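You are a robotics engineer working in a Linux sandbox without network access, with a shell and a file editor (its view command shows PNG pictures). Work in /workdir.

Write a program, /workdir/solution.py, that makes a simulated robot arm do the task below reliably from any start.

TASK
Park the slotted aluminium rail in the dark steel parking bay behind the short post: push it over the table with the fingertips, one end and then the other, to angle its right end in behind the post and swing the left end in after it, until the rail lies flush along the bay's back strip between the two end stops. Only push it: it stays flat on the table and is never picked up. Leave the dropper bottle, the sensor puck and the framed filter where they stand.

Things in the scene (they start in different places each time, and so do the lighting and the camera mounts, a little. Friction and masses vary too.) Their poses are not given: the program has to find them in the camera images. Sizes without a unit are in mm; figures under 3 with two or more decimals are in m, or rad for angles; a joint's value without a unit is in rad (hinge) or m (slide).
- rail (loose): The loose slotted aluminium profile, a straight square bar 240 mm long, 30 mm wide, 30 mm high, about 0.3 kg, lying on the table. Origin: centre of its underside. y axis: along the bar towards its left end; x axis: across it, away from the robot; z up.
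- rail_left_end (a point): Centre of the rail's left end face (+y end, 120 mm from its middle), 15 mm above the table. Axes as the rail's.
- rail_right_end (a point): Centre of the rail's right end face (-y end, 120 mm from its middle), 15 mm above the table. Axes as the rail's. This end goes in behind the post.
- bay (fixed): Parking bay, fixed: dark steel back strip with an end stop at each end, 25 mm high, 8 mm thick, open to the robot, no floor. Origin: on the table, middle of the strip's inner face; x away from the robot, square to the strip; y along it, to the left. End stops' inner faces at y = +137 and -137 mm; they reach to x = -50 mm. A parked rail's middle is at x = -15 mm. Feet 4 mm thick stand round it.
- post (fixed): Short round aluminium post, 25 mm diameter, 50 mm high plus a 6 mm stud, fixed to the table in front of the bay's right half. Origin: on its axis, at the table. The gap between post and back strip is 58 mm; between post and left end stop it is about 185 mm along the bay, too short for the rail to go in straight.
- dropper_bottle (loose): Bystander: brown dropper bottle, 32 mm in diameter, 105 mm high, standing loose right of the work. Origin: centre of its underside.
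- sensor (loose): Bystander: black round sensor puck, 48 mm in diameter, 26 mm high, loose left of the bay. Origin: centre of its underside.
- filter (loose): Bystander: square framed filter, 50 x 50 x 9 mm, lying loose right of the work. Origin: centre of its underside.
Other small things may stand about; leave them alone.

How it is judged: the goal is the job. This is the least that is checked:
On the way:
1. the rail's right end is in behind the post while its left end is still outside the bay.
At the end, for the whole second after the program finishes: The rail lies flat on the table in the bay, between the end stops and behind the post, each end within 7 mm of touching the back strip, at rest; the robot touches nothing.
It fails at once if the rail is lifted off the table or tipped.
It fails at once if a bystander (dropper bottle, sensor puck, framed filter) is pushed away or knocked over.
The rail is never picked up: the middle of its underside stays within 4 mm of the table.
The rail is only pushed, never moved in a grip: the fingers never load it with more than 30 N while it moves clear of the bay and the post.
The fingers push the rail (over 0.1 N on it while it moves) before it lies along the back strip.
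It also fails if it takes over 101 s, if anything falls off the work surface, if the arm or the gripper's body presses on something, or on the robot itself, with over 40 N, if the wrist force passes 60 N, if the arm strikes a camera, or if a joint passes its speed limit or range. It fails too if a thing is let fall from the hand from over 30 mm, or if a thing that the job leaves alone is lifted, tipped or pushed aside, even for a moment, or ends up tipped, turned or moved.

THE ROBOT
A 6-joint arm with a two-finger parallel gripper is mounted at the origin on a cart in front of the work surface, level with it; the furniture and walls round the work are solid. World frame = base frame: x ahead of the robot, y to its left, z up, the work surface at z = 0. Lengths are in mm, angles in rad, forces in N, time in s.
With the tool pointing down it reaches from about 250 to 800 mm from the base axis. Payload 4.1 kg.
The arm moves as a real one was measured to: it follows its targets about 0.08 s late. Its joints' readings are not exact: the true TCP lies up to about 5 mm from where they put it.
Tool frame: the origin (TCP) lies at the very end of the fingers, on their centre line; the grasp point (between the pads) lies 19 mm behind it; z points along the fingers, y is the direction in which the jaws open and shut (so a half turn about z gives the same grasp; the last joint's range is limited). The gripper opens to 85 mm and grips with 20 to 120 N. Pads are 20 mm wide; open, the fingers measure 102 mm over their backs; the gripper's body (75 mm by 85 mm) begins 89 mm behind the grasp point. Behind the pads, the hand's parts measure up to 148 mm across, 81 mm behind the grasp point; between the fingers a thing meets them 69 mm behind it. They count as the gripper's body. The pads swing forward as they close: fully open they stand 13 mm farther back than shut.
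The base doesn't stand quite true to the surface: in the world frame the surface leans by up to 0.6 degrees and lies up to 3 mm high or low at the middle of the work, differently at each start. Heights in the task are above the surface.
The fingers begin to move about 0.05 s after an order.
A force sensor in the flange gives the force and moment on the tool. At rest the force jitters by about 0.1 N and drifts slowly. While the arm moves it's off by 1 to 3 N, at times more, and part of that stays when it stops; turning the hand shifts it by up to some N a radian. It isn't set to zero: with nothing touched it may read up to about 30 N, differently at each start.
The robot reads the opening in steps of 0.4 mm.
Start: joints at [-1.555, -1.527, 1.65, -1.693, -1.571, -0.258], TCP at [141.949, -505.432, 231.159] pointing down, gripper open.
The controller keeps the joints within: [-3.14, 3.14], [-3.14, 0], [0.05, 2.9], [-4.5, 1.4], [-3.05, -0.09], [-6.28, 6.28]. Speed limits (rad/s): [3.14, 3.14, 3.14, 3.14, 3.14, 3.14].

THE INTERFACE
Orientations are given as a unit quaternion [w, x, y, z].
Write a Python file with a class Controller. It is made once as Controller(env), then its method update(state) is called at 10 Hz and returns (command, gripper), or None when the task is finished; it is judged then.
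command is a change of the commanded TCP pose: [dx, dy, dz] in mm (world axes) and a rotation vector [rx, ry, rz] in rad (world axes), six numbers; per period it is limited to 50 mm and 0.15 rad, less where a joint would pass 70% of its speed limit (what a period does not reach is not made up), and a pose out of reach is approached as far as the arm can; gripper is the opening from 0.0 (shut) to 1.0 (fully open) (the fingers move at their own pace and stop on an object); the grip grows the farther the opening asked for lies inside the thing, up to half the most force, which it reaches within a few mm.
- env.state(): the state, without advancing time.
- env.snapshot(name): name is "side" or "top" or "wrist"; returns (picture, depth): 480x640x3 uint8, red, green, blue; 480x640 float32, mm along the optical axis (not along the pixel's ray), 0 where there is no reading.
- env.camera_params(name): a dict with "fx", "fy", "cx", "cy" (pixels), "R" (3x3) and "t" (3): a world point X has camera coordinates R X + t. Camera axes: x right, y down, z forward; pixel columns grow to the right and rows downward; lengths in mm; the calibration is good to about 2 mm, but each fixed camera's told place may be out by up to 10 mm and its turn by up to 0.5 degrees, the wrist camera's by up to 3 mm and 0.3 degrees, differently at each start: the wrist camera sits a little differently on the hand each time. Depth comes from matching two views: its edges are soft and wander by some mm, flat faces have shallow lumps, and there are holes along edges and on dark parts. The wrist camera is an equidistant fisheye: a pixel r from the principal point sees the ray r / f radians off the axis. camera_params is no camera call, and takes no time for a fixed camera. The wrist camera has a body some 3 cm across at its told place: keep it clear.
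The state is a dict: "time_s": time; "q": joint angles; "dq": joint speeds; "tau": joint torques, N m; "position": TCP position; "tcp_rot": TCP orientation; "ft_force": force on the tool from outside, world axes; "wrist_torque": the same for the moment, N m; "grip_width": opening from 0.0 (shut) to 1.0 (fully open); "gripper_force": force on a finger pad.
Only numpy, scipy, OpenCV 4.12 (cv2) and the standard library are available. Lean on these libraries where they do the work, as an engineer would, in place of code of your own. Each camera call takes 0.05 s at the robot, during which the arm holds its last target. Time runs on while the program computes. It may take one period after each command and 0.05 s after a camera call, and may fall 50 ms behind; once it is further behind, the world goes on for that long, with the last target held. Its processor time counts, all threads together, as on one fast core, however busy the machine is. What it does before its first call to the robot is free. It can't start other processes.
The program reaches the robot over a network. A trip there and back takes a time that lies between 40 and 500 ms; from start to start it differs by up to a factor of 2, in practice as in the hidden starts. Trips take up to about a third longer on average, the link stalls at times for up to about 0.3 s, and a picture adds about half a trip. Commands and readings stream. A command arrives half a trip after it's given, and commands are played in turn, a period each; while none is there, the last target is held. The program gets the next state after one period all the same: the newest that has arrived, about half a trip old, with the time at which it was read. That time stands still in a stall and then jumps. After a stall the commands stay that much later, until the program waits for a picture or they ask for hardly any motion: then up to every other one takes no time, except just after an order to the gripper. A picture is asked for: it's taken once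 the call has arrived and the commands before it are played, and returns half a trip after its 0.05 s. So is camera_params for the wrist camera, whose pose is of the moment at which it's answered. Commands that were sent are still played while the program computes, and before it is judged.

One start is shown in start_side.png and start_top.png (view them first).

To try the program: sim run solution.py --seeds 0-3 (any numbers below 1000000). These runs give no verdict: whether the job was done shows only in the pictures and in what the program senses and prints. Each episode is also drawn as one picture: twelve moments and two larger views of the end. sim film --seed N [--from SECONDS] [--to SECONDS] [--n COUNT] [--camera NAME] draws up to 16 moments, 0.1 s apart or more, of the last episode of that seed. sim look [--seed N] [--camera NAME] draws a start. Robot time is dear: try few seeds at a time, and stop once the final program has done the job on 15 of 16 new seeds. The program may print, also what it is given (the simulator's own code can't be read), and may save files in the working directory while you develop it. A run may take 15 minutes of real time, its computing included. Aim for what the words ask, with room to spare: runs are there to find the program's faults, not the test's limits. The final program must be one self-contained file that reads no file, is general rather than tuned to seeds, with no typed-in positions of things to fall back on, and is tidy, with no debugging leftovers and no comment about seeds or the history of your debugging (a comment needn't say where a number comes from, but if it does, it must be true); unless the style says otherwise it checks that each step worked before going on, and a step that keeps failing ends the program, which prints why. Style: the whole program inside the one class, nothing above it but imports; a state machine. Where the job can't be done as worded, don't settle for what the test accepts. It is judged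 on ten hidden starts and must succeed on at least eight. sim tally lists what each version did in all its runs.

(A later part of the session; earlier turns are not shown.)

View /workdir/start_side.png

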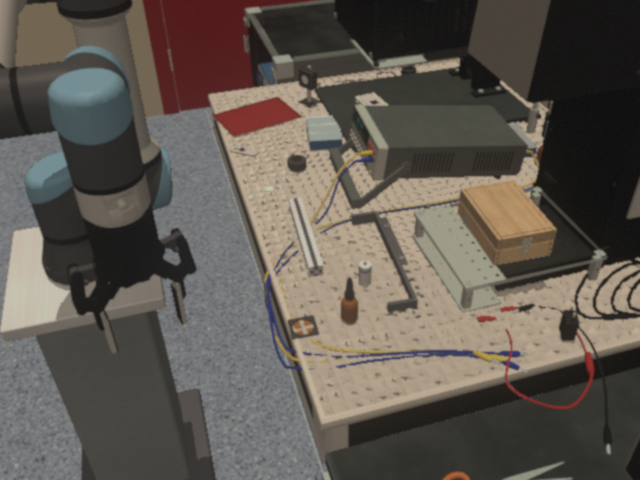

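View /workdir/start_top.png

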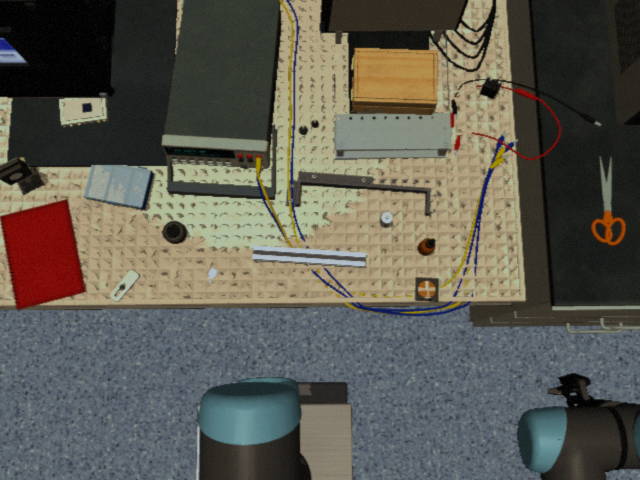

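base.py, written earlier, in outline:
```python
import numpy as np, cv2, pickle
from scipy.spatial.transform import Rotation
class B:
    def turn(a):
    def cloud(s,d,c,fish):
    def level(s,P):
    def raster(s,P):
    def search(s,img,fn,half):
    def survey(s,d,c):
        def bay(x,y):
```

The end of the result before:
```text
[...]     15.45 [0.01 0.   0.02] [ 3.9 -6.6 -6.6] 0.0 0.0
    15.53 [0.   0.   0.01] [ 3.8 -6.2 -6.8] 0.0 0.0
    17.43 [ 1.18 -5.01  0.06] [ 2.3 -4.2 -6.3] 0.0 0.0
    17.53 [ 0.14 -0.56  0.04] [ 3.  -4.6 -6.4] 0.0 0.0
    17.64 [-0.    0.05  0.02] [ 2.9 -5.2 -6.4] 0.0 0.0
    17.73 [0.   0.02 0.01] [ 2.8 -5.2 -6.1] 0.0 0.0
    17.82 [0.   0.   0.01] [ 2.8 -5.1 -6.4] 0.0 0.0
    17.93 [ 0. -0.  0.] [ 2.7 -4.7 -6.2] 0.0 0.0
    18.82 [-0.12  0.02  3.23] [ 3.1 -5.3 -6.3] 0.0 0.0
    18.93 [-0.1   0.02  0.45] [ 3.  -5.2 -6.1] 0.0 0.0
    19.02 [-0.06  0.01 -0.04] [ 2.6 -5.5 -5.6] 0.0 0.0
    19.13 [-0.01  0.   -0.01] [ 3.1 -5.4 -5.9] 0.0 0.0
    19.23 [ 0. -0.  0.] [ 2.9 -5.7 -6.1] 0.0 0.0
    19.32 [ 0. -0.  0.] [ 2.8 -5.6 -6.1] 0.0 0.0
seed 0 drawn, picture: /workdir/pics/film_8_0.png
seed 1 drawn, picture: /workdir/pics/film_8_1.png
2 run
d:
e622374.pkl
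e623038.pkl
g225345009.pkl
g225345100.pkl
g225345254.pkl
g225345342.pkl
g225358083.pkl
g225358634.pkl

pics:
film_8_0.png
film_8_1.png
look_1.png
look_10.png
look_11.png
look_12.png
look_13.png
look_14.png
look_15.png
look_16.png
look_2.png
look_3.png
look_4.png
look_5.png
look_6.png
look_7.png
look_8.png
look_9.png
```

```bash
cd /workdir; cat > t3.py <<'E'
from base import *
import glob,sys
b=B();b.CELL=1.;b.AREA=(370,700,-430,130)
for n,f in enumerate(sorted(glob.glob('d/e*.pkl'))):
    L=pickle.load(open(f,'rb'));rows=[]
    for (im,d),c,st,bay,rail,side in L:
        P=b.cloud(d,c,True);x0,x1,y0,y1=b.AREA
        P=P[(P[:,0]>x0)&(P[:,0]<x1)&(P[:,1]>y0)&(P[:,1]<y1)&(P[:,2]>-30)]
        pl=b.level(P);P[:,2]-=P[:,:2]@pl[:2]+pl[2];print(pl,pl@[500,-150,1],d[d>0].min())
        P=P[P[:,2]<62];H=b.raster(P)[::-1,::-1]
        h=cv2.applyColorMap(np.clip((H+5)*4,0,255).astype('uint8'),cv2.COLORMAP_JET);h[H==0]=0
        dd=cv2.applyColorMap(np.clip(d*.6,0,255).astype('uint8'),cv2.COLORMAP_JET);dd[d==0]=0
        rows.append(np.hstack([cv2.resize(im[...,::-1],(440,330)),cv2.resize(dd,(440,330)),h]))
    cv2.imwrite('ab'[n]+'.png',np.vstack([rows[i] for i in (0,1,3,4,6)]))
    cv2.imwrite('w.png',np.hstack([L[4][0][0],L[6][0][0]])[...,::-1])
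E
python3 t3.py
```

View /workdir/a.png

View /workdir/w.png

View /workdir/pics/film_8_0.png

```text
[-2.31276129e-02 -1.12295600e-02  1.42549991e+01] 4.375626699012795 50.004898
[-2.66580611e-02 -1.21065942e-02  1.60236307e+01] 4.510589240011839 50.151882
[-1.79603550e-02 -8.20841386e-03  1.25072901e+01] 4.758374616648492 50.212086
[-1.26970722e-02 -3.35358258e-03  1.11475124e+01] 5.3020137126274465 50.016483
[-2.31499716e-02 -1.27133576e-02  1.39543172e+01] 4.286334995813334 50.059334
[-1.90650714e-02 -1.05843851e-02  1.24273716e+01] 4.482493666517769 50.015266
[-4.53635053e-02 -7.42680747e-03  2.48503013e+01] 3.28256974836318 50.031025
[-1.22211537e-02 -2.33746837e-03  1.47702112e+01] 9.010254595119918 50.021706
[-1.03081826e-02 -4.08982890e-03  1.27099682e+01] 8.16935123928268 50.028183
[-1.91846225e-02  2.11713731e-03  1.81225399e+01] 8.212658086888238 50.125072
[-2.07800628e-02  3.05832611e-03  1.87925031e+01] 7.943722754682794 50.005875
[-1.39551530e-02 -2.16193314e-03  1.43846791e+01] 7.731392514329 50.005264
[-1.40350788e-02 -1.23389024e-03  1.49194301e+01] 8.08697426169984 50.055134
[-1.19896218e-02  5.89472248e-04  1.16903987e+01] 5.607167003012537 50.03063
```

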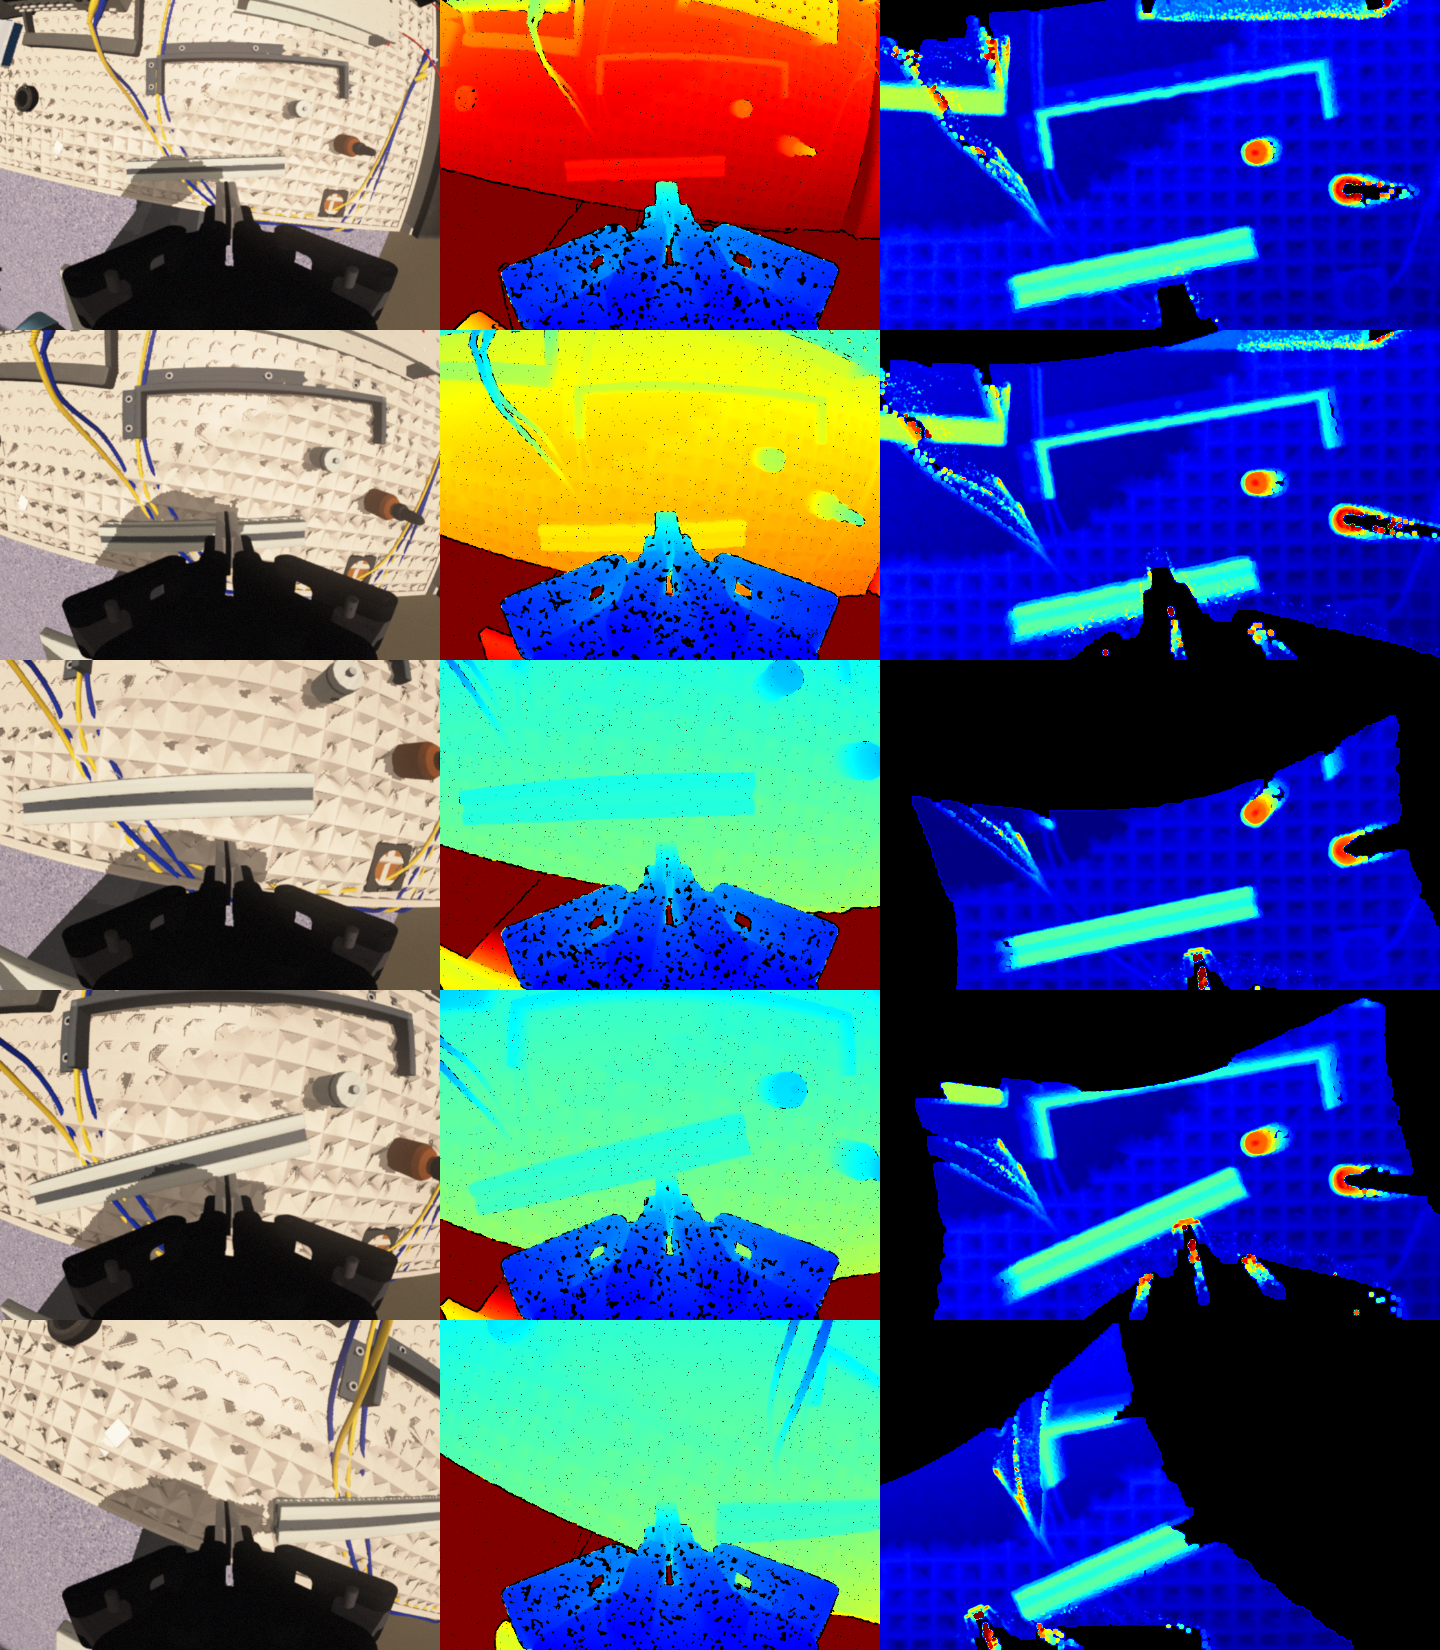

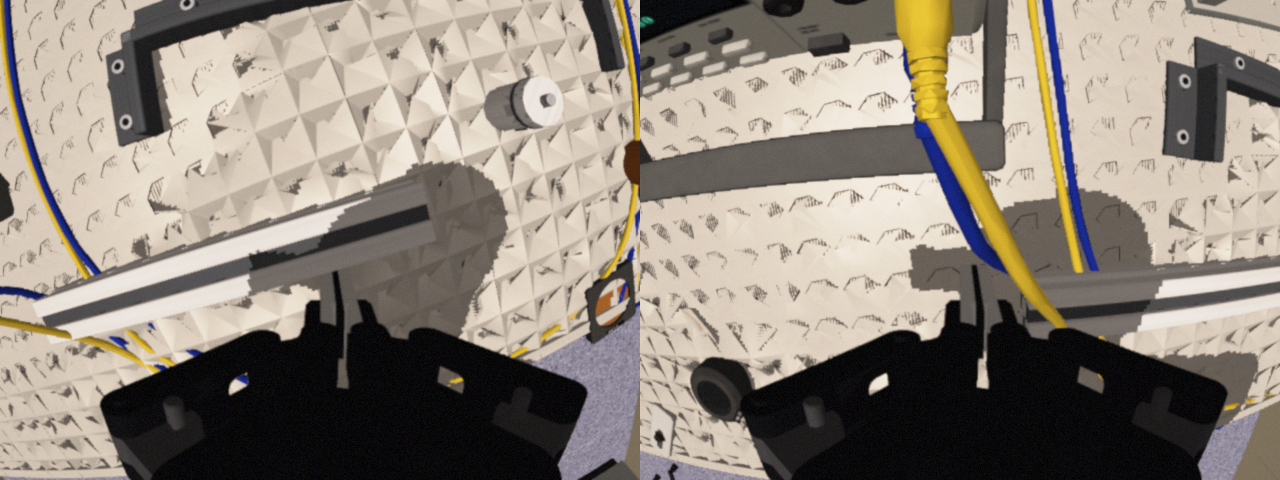

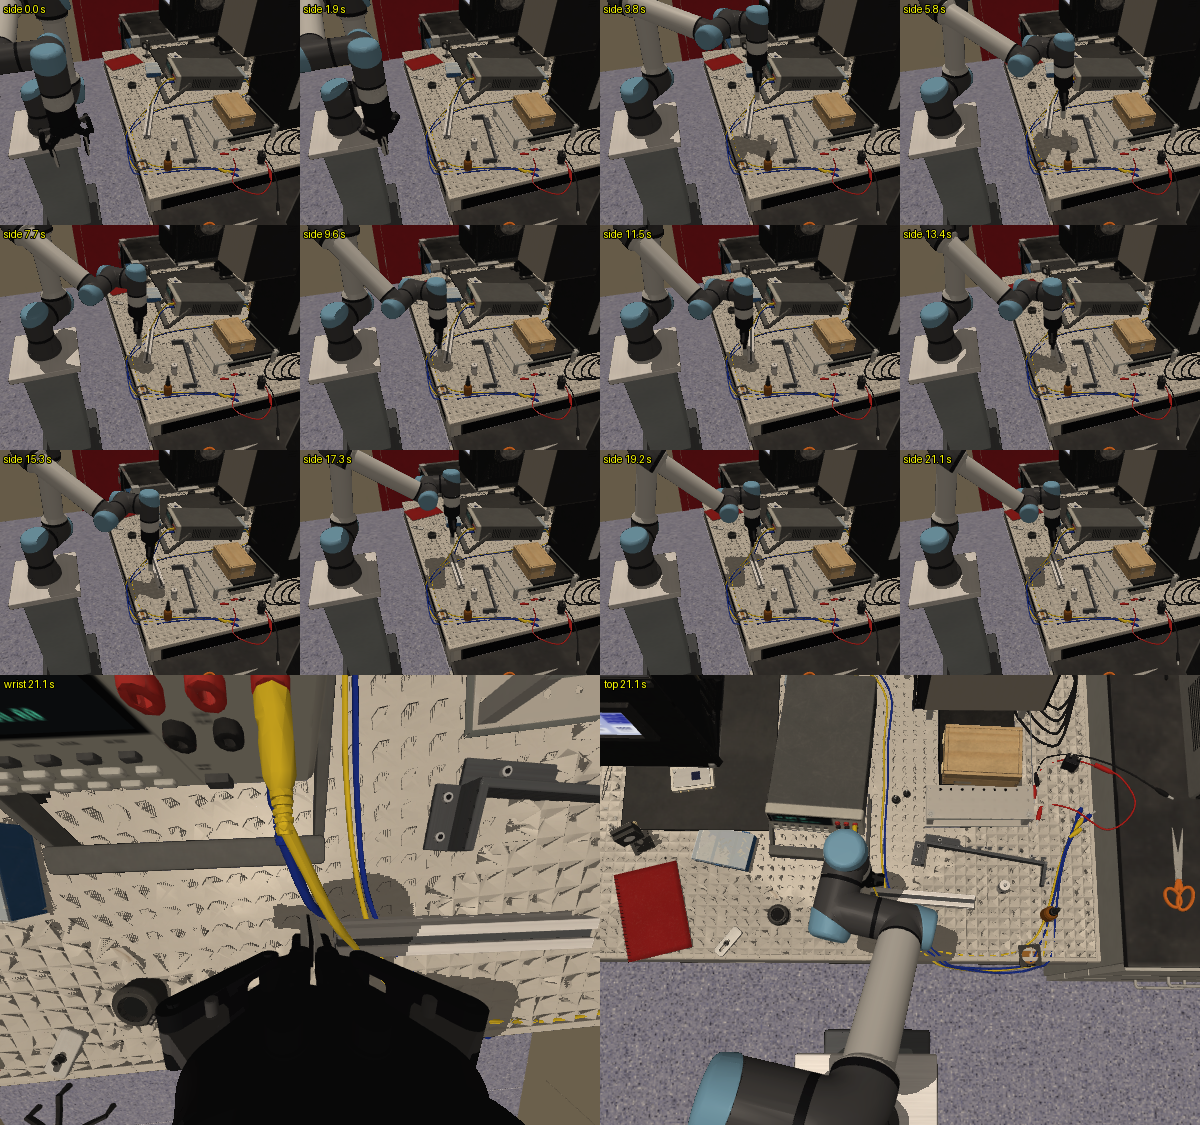

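```bash
cd /workdir; cat > solution.py <<'E'
from collections import deque

import cv2
import numpy as np
from scipy.optimize import least_squares
from scipy.spatial.transform import Rotation


class Controller:
    """Parks the rail in the bay by pushing it with the shut fingertips.

    The rail's ends are pushed in turn onto a slanting lane that runs between the
    post and the left end stop. A push on the left end face slides the right end in
    behind the post, the left end is swung in, and a light push in the middle seats
    the rail on the back strip. The wrist camera checks the result of every stroke.

    A pose on the table is (x, y, yaw), a hand pose (x, y, z, yaw); mm, rad, N.
    """

    # The things. Boxes are (x min, x max, y min, y max) in the thing's own frame.
    HALF_LENGTH, HALF_WIDTH, RAIL_HEIGHT = 120.0, 15.0, 30.0
    RAIL_BOXES = ((-15, 15, -120, 120),)
    BAY_BOXES = ((0, 8, -145, 145), (-50, 8, 137, 145), (-50, 8, -145, -137))
    STOP_TIP = np.array([-50.0, 137.0])
    POST_IN_BAY, POST_RADIUS = np.array([-70.5, -60.5]), 12.5
    LEFT, RIGHT = 1, -1

    # The lane, in the bay's frame: where the rail's right end arrives, and its slant.
    LANE = np.array([-21.0, -118.0, np.radians(13.0)])
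    LANE_TOLERANCE = 3.0

    # The hand and its pushes.
    PAD_HALF_WIDTH, PAD_BACK = 11.0, 8.0
    PUSH_HEIGHT, HOP_HEIGHT, VIEW_HEIGHT = 12.0, 75.0, 170.0
    STANDOFF = 10.0
    PUSH_AT, PIVOT_AT = 80.0, 110.0         # from the rail's middle, on opposite sides
    TRAVEL_SPEED, LOWER_SPEED, PUSH_SPEED = 220.0, 80.0, 40.0
    SEAT_STEP, SEAT_FORCE, GUARD_FORCE = 0.25, 5.0, 15.0
    PARKED_GAP = 3.0

    # The height map searched for the things: the table within reach ahead.
    AREA, CELL = (300.0, 800.0, -450.0, 450.0), 2.5

    PERIOD, TIME_LIMIT = 0.1, 95.0
    MAX_SETBACKS, MAX_APPROACHES = 4, 14

    def __init__(self, env):
        self.env = env
        self.state = self.survey
        self.reading = None
        self.hand = None                    # commanded hand pose
        self.path = deque()                 # hand poses still to command, one a period
        self.trail = deque(maxlen=12)       # hand poses last commanded
        self.force_zero = None              # force before the present guarded move
        self.rail = self.bay = None         # poses in the world
        self.post = self.POST_IN_BAY        # position in the bay's frame
        self.table = 0.0                    # height of the table under the rail
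        self.reach = self.PAD_HALF_WIDTH    # TCP to a touched side face, as the camera sees it
        self.push = None                    # "right", "left", "slide", "swing" or "seat"
        self.touching = self.seated = False
        self.seat_left = self.seat_zero = None
        self.last_time = -1.0
        self.setbacks = self.approaches = 0

    def update(self, state):
        self.reading = state
        if self.hand is None:
            x_axis = Rotation.from_quat(np.roll(state["tcp_rot"], -1)).apply([1, 0, 0])
            self.hand = np.r_[state["position"], np.arctan2(x_axis[1], x_axis[0])]
        if self.path and self.force_zero is not None:
            if np.linalg.norm(state["ft_force"] - self.force_zero) > self.GUARD_FORCE:
                self.path = deque(reversed(self.trail))
                self.force_zero = None
                self.state = self.setback("the hand met an unexpected force")
        while not self.path:
            if self.state is None:
                return None
            self.state = self.state()
        self.trail.append(self.hand)
        target = self.path.popleft()
        step, self.hand = target - self.hand, target
        return np.r_[step[:3], 0.0, 0.0, step[3]], 0.0

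    # ------------------------------------------------------------------ states
    # Each state may queue motion, and returns the state that follows that motion.

    def survey(self):
        """Find the bay and the rail roughly with the top camera."""
        depth = self.env.snapshot("top")[1]
        points = self.back_project(depth, self.env.camera_params("top"), fisheye=False)
        if self.search(points[depth > 0]):
            return self.go_to_view
        return self.setback("the top camera does not show the bay and the rail", self.survey)

    def go_to_view(self):
        """Bring the wrist camera to where it sees the whole rail and the whole bay."""
        x, y, _ = self.relative(self.bay, self.rail)
        spot = self.compose(self.bay, (min(x, -110.0), y / 2, 0.0))
        self.leave()
        self.travel(spot, self.VIEW_HEIGHT)
        self.hold()
        return self.view

    def view(self):
        """Find the rail, the bay and the post afresh with the wrist camera."""
        picture = self.wrist_picture()
        points, _, usable = picture
        if not (self.search(points[usable | self.is_post(points, 45.0)]) and self.measure(picture)):
            return self.setback("the wrist camera does not show the bay and the rail")
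        top = points[self.is_post(points, 25.0) & (points[..., 2] > self.table + 46.0)]
        if len(top) < 30:
            return self.setback("the post is not where the bay says it should be")
        self.post = self.to_local(self.bay, top[:, :2].mean(axis=0))
        return self.decide

    def decide(self):
        """Choose the next push from where the rail lies."""
        rail = self.relative(self.bay, self.rail)
        if self.seated and self.is_parked(rail):
            print(f"Rail parked: its ends are {np.round(self.gaps(rail), 1)} mm from the back strip.")
            self.leave()
            self.hold()
            return None
        if self.reading["time_s"] > self.TIME_LIMIT - 5.0:
            return self.give_up("out of time")
        push = self.choose_push(rail)
        if push is None:
            return self.give_up("the rail lies where no push from the front brings it in")
        if push == self.push and self.touching:
            return self.stroke
        self.approaches += 1
        if self.approaches > self.MAX_APPROACHES:
            return self.give_up("the pushes do not bring the rail in")
        self.leave()
        self.push = push
        self.travel(self.contact(self.rail, self.STANDOFF), self.HOP_HEIGHT)
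        self.hold()
        return self.lower

    def lower(self):
        """Set the fingertips down beside the rail."""
        self.guard()
        self.move(self.contact(self.rail, self.STANDOFF), self.PUSH_HEIGHT, self.LOWER_SPEED)
        return self.stroke

    def stroke(self):
        """Push the rail part of the way, the hand turning with it."""
        rail = self.relative(self.bay, self.rail)
        if self.push == "seat":
            self.move(self.contact(self.rail, 2.0), self.PUSH_HEIGHT, self.PUSH_SPEED)
            self.hold(5)
            self.seat_left, self.seat_zero = self.gaps(rail).mean() + 8.0, None
            return self.seat
        if self.touching:
            self.guard()
        else:
            self.move(self.contact(self.rail), self.PUSH_HEIGHT, self.PUSH_SPEED)
        goal = self.slide_goal(rail) if self.push == "slide" else self.turn_goal(rail)
        goal = self.compose(self.bay, goal)
        # Keep the grip the fingers have on the picture: move the hand as the rail is to move.
        here = self.end_of_path()[[0, 1, 3]]
        self.move(self.compose(goal, self.relative(self.rail, here)), self.PUSH_HEIGHT, self.PUSH_SPEED)
        self.hold()
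        self.rail, self.touching, self.seated = goal, True, False
        return self.check

    def check(self):
        """See where the stroke has left the rail."""
        if not self.measure(self.wrist_picture()):
            return self.setback("the rail is not where the push should have left it")
        x, y, yaw = self.relative(self.rail, self.hand[[0, 1, 3]])
        if self.push == "slide":
            self.touching = abs(x + self.reach - self.PAD_HALF_WIDTH) < 7.0
        else:
            reach = -x - self.HALF_WIDTH
            self.touching = abs(reach - self.PAD_HALF_WIDTH) < 6.0
            if self.touching and abs(yaw) < 0.06:
                self.reach = reach
        return self.decide

    def seat(self):
        """Creep forward until the back strip pushes back."""
        forward = self.turn(self.hand[3])[:, 0]
        force, time = self.reading["ft_force"], self.reading["time_s"]
        if self.seat_zero is None:
            self.seat_zero = force
            self.guard()
        fresh, self.last_time = time > self.last_time, time
        self.touching = True
        if (self.seat_zero - force)[:2] @ forward > self.SEAT_FORCE:
            self.seated = True
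            self.leave()
            return self.go_to_view
        if self.seat_left <= 0:
            return self.setback("the rail did not meet the back strip")
        step = self.SEAT_STEP if fresh else 0.0
        self.seat_left -= step
        self.path.append(self.hand + np.r_[step * forward, 0.0, 0.0])
        return self.seat

    def setback(self, why, retry=None):
        self.setbacks += 1
        self.seated = False
        if self.setbacks > self.MAX_SETBACKS:
            return self.give_up(why)
        print(f"Trying again: {why}.")
        return retry or self.go_to_view

    def give_up(self, why):
        print(f"Stopped: {why}.")
        self.leave()
        return None

    # ---------------------------------------------------------------- planning
    # Rail poses are in the bay's frame here, except in contact().

    def choose_push(self, rail):
        right, left = self.end(rail, self.RIGHT), self.end(rail, self.LEFT)
        behind_post = self.to_local(rail, self.post)[0] < -self.HALF_WIDTH
        if behind_post and right[1] < self.LANE[1] + 7.0:
            gaps = self.gaps(rail)
            return "swing" if gaps[0] > max(gaps[1], 3.0) + 4.0 else "seat"
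        if behind_post and (self.can_slide(rail) or right[1] < self.post[1]):
            return "slide"
        short_left, short_right = -self.to_local(self.LANE, np.array([left, right]))[:, 0]
        if self.push == "left" and self.touching and short_left > self.LANE_TOLERANCE:
            return "left"
        if self.push == "right" and self.touching and short_right > self.LANE_TOLERANCE / 2:
            return "right"
        if short_left > self.LANE_TOLERANCE and self.left_first_is_clear(rail):
            return "left"
        if short_right > self.LANE_TOLERANCE / 2:
            return "right" if self.post_clearance(rail, self.onto_lane(rail, self.RIGHT)) > 0 else None
        if short_left > self.LANE_TOLERANCE:
            return "left"
        return "slide" if behind_post else None

    def can_slide(self, rail):
        """Does the rail point down the lane, between the post and the left end stop?"""
        post = -self.to_local(rail, self.post)[0] - self.HALF_WIDTH - self.POST_RADIUS
        stop = self.to_local(rail, self.STOP_TIP)[0] - self.HALF_WIDTH
        aim = self.to_local(rail, self.LANE[:2])[0]
        return post > 3.0 and stop > 4.0 and abs(aim) < 5.0

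    def left_first_is_clear(self, rail):
        """Left end first keeps the work away from things on the left, if the post allows."""
        halfway = self.pivoted(rail, self.LEFT, self.onto_lane(rail, self.LEFT))
        return self.post_clearance(halfway, self.onto_lane(halfway, self.RIGHT)) > 12.0

    def post_clearance(self, rail, angle):
        """Least distance from the post while the right end is pushed round by the angle."""
        poses = [self.pivoted(rail, self.RIGHT, a) for a in np.linspace(0.0, angle, 30)]
        outside = np.abs([self.to_local(pose, self.post) for pose in poses])
        outside = np.maximum(outside - (self.HALF_WIDTH, self.HALF_LENGTH), 0.0)
        return np.linalg.norm(outside, axis=1).min() - self.POST_RADIUS

    def pivoted(self, rail, side, angle):
        """The rail after a push at one end has turned it by the angle about the other."""
        pivot = self.compose(rail, (0.0, -side * self.PIVOT_AT, -side * angle))
        return self.compose(pivot, (0.0, side * self.PIVOT_AT, 0.0))

    def onto_lane(self, rail, side):
        """The angle of the push that brings one end onto the lane."""
        angles = np.linspace(0.0, 0.9, 46)
        offsets = [self.to_local(self.LANE, self.end(self.pivoted(rail, side, a), side))[0] for a in angles]
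        return np.interp(0.0, offsets, angles)

    def turn_goal(self, rail):
        """Goal of a stroke at one end. A long stroke stops short, to be measured and finished."""
        lever = self.HALF_LENGTH + self.PIVOT_AT
        side = self.RIGHT if self.push == "right" else self.LEFT
        if self.push == "swing":
            way = self.gaps(rail)[0] - 4.0
        else:
            way = self.onto_lane(rail, side) * lever
        if way > 20.0 or not self.touching:
            way = min(max(0.85 * way - 3.0, 0.5 * way), 70.0)
        return self.pivoted(rail, side, way / lever)

    def slide_goal(self, rail):
        """Goal of a stroke on the left end face. The right end goes where the rail
        points, so the rail is steered by moving its left end sideways."""
        across, along = self.to_local(rail, self.LANE[:2])
        remaining = -along - self.HALF_LENGTH
        way = remaining if self.touching and remaining < 35.0 else min(0.7 * remaining, 40.0)
        limit = 0.2 * way / (2 * self.HALF_LENGTH)
        steer = np.clip(across / max(remaining - way / 2, 80.0), -limit, limit)
        nose = self.compose(rail, (steer * way / 2, -self.HALF_LENGTH - way, steer))
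        return self.compose(nose, (0.0, self.HALF_LENGTH, 0.0))

    def contact(self, rail, standoff=0.0):
        """Where the hand stands to make the present push on a rail with this pose."""
        if self.push == "slide":
            place = (self.PAD_HALF_WIDTH - self.reach, self.HALF_LENGTH + self.PAD_BACK + standoff, 0.0)
        else:
            along = {"right": -self.PUSH_AT, "seat": 0.0}.get(self.push, self.PUSH_AT)
            place = (-self.HALF_WIDTH - self.reach - standoff, along, 0.0)
        return self.compose(rail, place)

    def end(self, rail, side):
        return self.compose(rail, (0.0, side * self.HALF_LENGTH, 0.0))[:2]

    def gaps(self, rail):
        """Distances of the rail's left and right far corners from the back strip."""
        return -np.array([self.compose(rail, (self.HALF_WIDTH, side * self.HALF_LENGTH, 0.0))[0]
                          for side in (self.LEFT, self.RIGHT)])

    def is_parked(self, rail):
        return self.gaps(rail).max() < self.PARKED_GAP and abs(rail[1]) < 20.0

    # ------------------------------------------------------------------ motion

    def end_of_path(self):
        return self.path[-1] if self.path else self.hand

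    def move(self, pose, height, speed):
        """Queue a straight move that starts and ends softly."""
        start = self.end_of_path()
        change = np.array([pose[0], pose[1], self.table + height, pose[2]]) - start
        seconds = 0.25 + max(np.linalg.norm(change[:3]) / speed, abs(change[3]) / 0.6)
        phases = np.linspace(0.0, np.pi, int(np.ceil(seconds / self.PERIOD)) + 1)[1:]
        self.path.extend(start + change * (1 - np.cos(phase)) / 2 for phase in phases)

    def travel(self, pose, height):
        self.force_zero = None
        self.move(pose, height, self.TRAVEL_SPEED)

    def hold(self, periods=3):
        self.path.extend([self.end_of_path()] * periods)

    def guard(self):
        self.force_zero = self.reading["ft_force"]

    def leave(self):
        """If the hand is down, back it off the rail and raise it above the post."""
        self.force_zero, self.touching = None, False
        x, y, z, yaw = self.end_of_path()
        if z < self.table + self.HOP_HEIGHT - 15.0:
            back = (0.0, 5.0, 0.0) if self.push == "slide" else (-5.0, 0.0, 0.0)
            spot = self.compose((x, y, yaw), back)
            self.move(spot, z - self.table, self.LOWER_SPEED)
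            self.move(spot, self.HOP_HEIGHT, self.TRAVEL_SPEED)

    # -------------------------------------------------------------- perception

    @staticmethod
    def back_project(depth, camera, fisheye):
        """The world point of every pixel."""
        rows, columns = np.indices(depth.shape, dtype=np.float32)
        a, b = (columns - camera["cx"]) / camera["fx"], (rows - camera["cy"]) / camera["fy"]
        if fisheye:
            radius = np.maximum(np.hypot(a, b), 1e-6)
            stretch = np.tan(radius) / radius
            a, b = a * stretch, b * stretch
        return (np.dstack([a * depth, b * depth, depth]) - camera["t"]) @ camera["R"]

    def wrist_picture(self):
        """World points, the camera's place, and a mask that leaves out the
        hand, the coloured cables and tall things, with their blurred edges."""
        colour, depth = self.env.snapshot("wrist")
        camera = self.env.camera_params("wrist")
        points = self.back_project(depth, camera, fisheye=True)
        hsv = cv2.cvtColor(cv2.blur(colour, (3, 3)), cv2.COLOR_RGB2HSV)
        cable = (hsv[..., 1] > 140) & (hsv[..., 2] > 50)
        tall = points[..., 2] > self.table + 44.0
        finger = (np.linalg.norm(points[..., :2] - self.hand[:2], axis=-1) < 16.0) & (points[..., 2] > self.hand[2] - 5.0)
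        hidden = cable | ((tall | finger) & (depth > 0))
        hidden = cv2.dilate(hidden.astype(np.uint8), np.ones((11, 11), np.uint8)) > 0
        points[depth <= 0] = np.nan
        return points, -camera["R"].T @ camera["t"], (depth > 0) & ~hidden

    def is_post(self, points, radius):
        centre = self.compose(self.bay, (*self.POST_IN_BAY, 0.0))[:2]
        return (np.linalg.norm(points[..., :2] - centre, axis=-1) < radius) & (points[..., 2] < self.table + 70.0)

    def search(self, points):
        """Find the bay and the rail by matching their outlines to a height map."""
        x0, x1, y0, y1 = self.AREA
        x, y, z = points.T
        points = points[(x > x0) & (x < x1) & (y > y0) & (y < y1) & (z > -30.0)]
        ground = points[points[:, 2] < 25.0][::7]
        if len(ground) < 500:
            return False
        terms = np.c_[ground[:, :2], np.ones(len(ground))]
        plane = np.array([0.0, 0.0, np.median(ground[:, 2])])
        for tolerance in (8.0, 5.0, 4.0, 3.0):
            near = np.abs(ground[:, 2] - terms @ plane) < tolerance
            plane = np.linalg.lstsq(terms[near], ground[near, 2], rcond=None)[0]
        heights = points[:, 2] - points[:, :2] @ plane[:2] - plane[2]

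        shape = (int((x1 - x0) / self.CELL), int((y1 - y0) / self.CELL))
        cells = np.ravel_multi_index(((points[:, :2] - (x0, y0)) / self.CELL).astype(int).T, shape, mode="clip")
        total, count = (cv2.GaussianBlur(np.bincount(cells, w, shape[0] * shape[1]).reshape(shape), (0, 0), 0.7)
                        for w in (heights, np.ones(len(cells))))
        heights = total / np.maximum(count, 1e-3)

        def ridge(distance, inner, outer):
            inside, around = distance < 0.0, (distance > inner) & (distance < outer)
            return inside / inside.sum() - around / around.sum()

        def bay_template(p):
            post = np.linalg.norm(p - self.POST_IN_BAY, axis=-1) - self.POST_RADIUS
            return ridge(self.box_distance(self.BAY_BOXES, p, p), 6.0, 14.0) + 0.5 * ridge(post, 10.0, 18.0)

        def rail_template(p):
            return ridge(self.box_distance(self.RAIL_BOXES, p, p), 2.0, 14.0)

        bay_score, bay = self.match(np.clip(heights / 16.0, 0.0, 1.0), bay_template, self.bay)
        rail_high = (heights > 19.0) & (heights < 42.0)
        # The rail lies in the bay or in front of it.
        grid = np.moveaxis(np.indices(shape), 0, -1) * self.CELL + (x0, y0)
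        local = self.to_local(bay, grid)
        rail_high &= (local[..., 0] < 0.0) & ((local[..., 0] < -55.0) | (np.abs(local[..., 1]) < 137.0))
        rail_score, rail = self.match(rail_high, rail_template, self.rail)
        if bay_score < 0.7 or rail_score < 0.45:
            return False
        self.bay, self.rail = bay, rail
        self.table = rail[:2] @ plane[:2] + plane[2]
        return True

    def match(self, image, template, last):
        """Best score and pose of a template, at yaws round the last known one."""
        steps = np.arange(-68, 69) * self.CELL
        grid = np.stack(np.meshgrid(steps, steps, indexing="ij"), axis=-1)
        yaws = np.radians(np.arange(-36, 37, 2)) if last is None else last[2] + np.radians(np.arange(-16, 17, 2))
        image, best = image.astype(np.float32), (-np.inf, None)
        for yaw in yaws:
            kernel = template(grid @ self.turn(yaw)).astype(np.float32)
            scores = cv2.filter2D(image, -1, kernel, borderType=cv2.BORDER_CONSTANT)
            _, score, _, (column, row) = cv2.minMaxLoc(scores)
            if score > best[0]:
                place = (np.array([row, column]) + 0.5) * self.CELL + self.AREA[::2]
                best = (score, np.r_[place, yaw])
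        return best

    def measure(self, picture):
        """Refine the poses of the rail and the bay on the points halfway up their edges."""
        points, eye, usable = picture
        points = points[usable]
        heights = points[:, 2] - self.table
        edge = points[(heights > 12.0) & (heights < 19.0)]

        def outline(pose, boxes, height):
            """The edge points, and where their rays cross the thing's top."""
            share = (self.table + height - eye[2]) / (edge[:, 2:] - eye[2])
            return (self.to_local(pose, edge[:, :2]), self.to_local(pose, eye[:2] + share * (edge[:, :2] - eye[:2])))

        def distances(poses):
            return (self.box_distance(self.RAIL_BOXES, *outline(poses[:3], self.RAIL_BOXES, self.RAIL_HEIGHT)),
                    self.box_distance(self.BAY_BOXES, *outline(poses[3:], self.BAY_BOXES, 25.0)))

        expected = np.r_[self.rail, self.bay]
        weights = np.array([0.3, 0.3, 30.0, 1.0, 1.0, 100.0])
        edge = edge[np.minimum(*distances(expected)) < 25.0]
        edge = edge[::len(edge) // 2000 + 1]
        poses = expected
        for scale in (6.0, 1.5):
            poses = least_squares(lambda p: np.r_[np.minimum(*distances(p)), weights * (p - expected)], poses,
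                                  loss="cauchy", f_scale=scale, x_scale=[1, 1, 0.01] * 2, xtol=1e-5, max_nfev=15).x

        # The fit holds if the rail's top is seen where the fit puts it.
        across, along = np.abs(self.to_local(poses[:3], points[:, :2])).T
        top = heights[(across < self.HALF_WIDTH - 4.0) & (along < self.HALF_LENGTH - 5.0)]
        on_edge = np.abs(distances(poses)[0]) < 3.0
        if len(top) < 1000 or np.mean(top > 20.0) < 0.9 or on_edge.sum() < 80:
            return False
        self.rail, self.bay = poses[:3], poses[3:]
        self.table += np.percentile(top, 70) - self.RAIL_HEIGHT
        return True

    @staticmethod
    def box_distance(boxes, points, tops):
        """Signed distance of points from a group of boxes. Past a face that is turned away from
        the camera, depth edges trail down the ray, so there the ray's point at the top counts."""
        low, high = np.minimum(points, tops), np.maximum(points, tops)
        return np.min([np.max([x0 - high[..., 0], low[..., 0] - x1, y0 - high[..., 1], low[..., 1] - y1], axis=0)
                       for x0, x1, y0, y1 in boxes], axis=0)

    # ---------------------------------------------------------- plane geometry

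    @staticmethod
    def turn(yaw):
        return np.array([[np.cos(yaw), -np.sin(yaw)], [np.sin(yaw), np.cos(yaw)]])

    def compose(self, frame, pose):
        return np.r_[frame[:2] + self.turn(frame[2]) @ pose[:2], frame[2] + pose[2]]

    def to_local(self, frame, points):
        return (points - frame[:2]) @ self.turn(frame[2])

    def relative(self, frame, pose):
        return np.r_[self.to_local(frame, pose[:2]), pose[2] - frame[2]]
E
cat > t4.py <<'E'
import numpy as np,pickle,glob,time
from solution import Controller
from scipy.spatial.transform import Rotation
np.set_printoptions(precision=2,suppress=True)
class Env:
    def snapshot(s,n): return s.snap
    def camera_params(s,n): return s.c
e=Env()
for f in sorted(glob.glob('d/g*.pkl')):
    D=pickle.load(open(f,'rb'));e.snap=D['top'][:2];e.c=D['top'][2];C=Controller(e);t=time.process_time();print(C.survey().__name__,C.bay,C.rail,time.process_time()-t)
for f in sorted(glob.glob('d/e*.pkl')):
    L=pickle.load(open(f,'rb'));C=Controller(e);C.bay,C.rail=L[0][3:5];C.table=6
    for i,(e.snap,e.c,st,_,_,_) in enumerate(L):
        C.hand=np.r_[st['position'],0];t=time.process_time()
        if i==4: C.rail=C.pivoted(C.rail,-1,.23)
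        r=C.view().__name__ if i==0 else C.measure(C.wrist_picture())
        print(i,r,C.bay*[1,1,57.3],C.rail*[1,1,57.3],round(C.table,1),C.post,C.relative(C.rail,C.hand[[0,1,3]])[:2],round(time.process_time()-t,2))
        if i==3: r0=C.rail
        if i==4:
            d=C.relative(r0,C.rail);print('pivot',np.linalg.solve(np.eye(2)-C.turn(d[2]),d[:2]))
        if i==0:
            P=C.back_project(e.snap[1],e.c,True)[e.snap[1]>0];T=Rotation.from_quat(np.roll(st['tcp_rot'],-1)).as_matrix();Q=(P-st['position'])@T
            for h in range(-5,70,5):
                m=(-Q[:,2]>h)&(-Q[:,2]<h+5)&(abs(Q[:,0])<30)&(abs(Q[:,1])<80)
                if m.sum()>5: print('  h',h,m.sum(),np.percentile(Q[m,0],[50,95]),np.percentile(Q[m,1],[1,99]))
E
OMP_NUM_THREADS=1 python3 t4.py
```

```text
go_to_view [ 598.75 -286.25    0.03] [ 441.25 -208.75    0.07] 1.8032193380000001
go_to_view [ 608.75 -266.25   -0.14] [ 456.25 -128.75   -0.28] 1.556623868
go_to_view [ 613.75 -268.75   -0.17] [ 478.75 -113.75   -0.35] 1.385716532
go_to_view [ 598.75 -163.75    0.17] [ 428.75 -113.75    0.17] 1.4137669629999996
go_to_view [ 611.25 -198.75   -0.1 ] [446.25 -48.75  -0.17] 1.3972425449999992
go_to_view [ 606.25 -236.25   -0.14] [ 473.75 -108.75   -0.14] 1.3852888550000007
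0 decide [ 608.36 -171.21   10.01] [ 434.04 -121.46   11.82] 0.4 [-72.91 -60.24] [ 23.88 -32.3 ] 0.84
  h -5 12 [6.61 7.53] [-11.87   5.08]
  h 0 37 [8.11 8.59] [-8.82  8.61]
  h 5 89 [8.42 8.72] [-9.06  8.58]
  h 10 92 [8.32 8.76] [-9.82  5.61]
  h 15 93 [8.42 8.78] [-9.29 11.92]
  h 20 99 [8.74 9.14] [-16.81   8.13]
  h 25 140 [8.75 9.23] [-13.66  47.64]
  h 30 148 [8.36 8.87] [-15.71  24.53]
  h 35 123 [8.53 8.98] [-19.19  14.56]
  h 40 193 [8.57 9.2 ] [-20.99  15.91]
  h 45 316 [8.27 9.09] [-29.01  24.44]
  h 50 429 [6.17 8.88] [-27.89  25.86]
  h 55 447 [5.74 8.9 ] [-33.08  44.94]
  h 60 537 [5.1  8.79] [-42.26  42.14]
  h 65 212 [7.98 8.87] [-62.81  45.6 ]
1 True [ 605.32 -171.9     9.96] [ 433.58 -124.42   12.09] 0.2 [-72.91 -60.24] [ 44.79 -30.33] 0.12
2 True [ 605.37 -171.6    10.28] [ 434.28 -124.19   12.07] 0.3 [-72.91 -60.24] [-45.32 -56.47] 0.06
3 True [ 605.75 -171.62    9.91] [ 434.14 -123.88   12.04] 0.2 [-72.91 -60.24] [-45.23 -56.82] 0.06
4 True [ 605.01 -172.02   10.02] [ 461.08 -118.47   24.1 ] -0.1 [-72.91 -60.24] [-24.78 -54.62] 0.11
pivot [ 15.3  129.89]
5 True [ 605.04 -171.9    10.06] [ 460.98 -117.73   24.05] -0.0 [-72.91 -60.24] [-34.56 -52.98] 0.08
6 True [ 607.47 -170.33   10.65] [ 462.03 -117.76   24.39] -0.0 [-72.91 -60.24] [  7.91 158.43] 0.07
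0 decide [ 608.63 -269.49   -8.47] [ 472.   -112.51  -19.44] 4.8 [-71.01 -49.01] [ 50.9 -84.4] 0.8
  h -5 15 [-0.82  6.97] [-6.19 18.89]
  h 0 26 [7.36 8.51] [-6.2  21.54]
  h 5 91 [8.33 8.76] [-6.25 16.33]
  h 10 99 [8.28 8.87] [-5.73 15.98]
  h 15 93 [8.42 8.87] [-15.34   8.91]
  h 20 109 [8.47 8.9 ] [-5.74  8.93]
  h 25 139 [8.4 8.9] [-5.75 17.89]
  h 30 129 [8.08 8.58] [-12.86  22.79]
  h 35 147 [8.22 8.64] [-12.79  21.49]
  h 40 178 [8.17 8.69] [-16.14  26.03]
  h 45 276 [7.9  8.74] [-17.79  32.98]
  h 50 419 [6.11 8.52] [-23.85  20.97]
  h 55 455 [5.44 8.49] [-27.41  43.05]
  h 60 492 [5.31 8.64] [-35.98  48.81]
  h 65 247 [7.71 8.76] [-57.7   57.05]
1 True [ 607.98 -268.9    -9.18] [ 469.62 -115.9   -19.24] 4.3 [-71.01 -49.01] [ 71.48 -77.37] 0.07
2 True [ 608.07 -268.88   -9.25] [ 471.78 -112.83  -19.46] 4.0 [-71.01 -49.01] [-33.79 -67.37] 0.06
3 True [ 608.11 -269.19   -9.11] [ 471.47 -112.94  -19.43] 3.6 [-71.01 -49.01] [-33.57 -67.15] 0.06
4 True [ 607.91 -268.95   -9.09] [ 501.34 -122.54   -3.33] 3.5 [-71.01 -49.01] [-23.82 -64.54] 0.08
pivot [ 12.59 111.32]
5 True [ 607.92 -268.57   -9.11] [ 501.74 -122.69   -3.34] 3.9 [-71.01 -49.01] [-33.76 -61.58] 0.06
6 True [ 609.79 -268.8    -9.26] [ 502.97 -123.45   -3.09] 2.8 [-71.01 -49.01] [ 17.67 147.88] 0.06
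```

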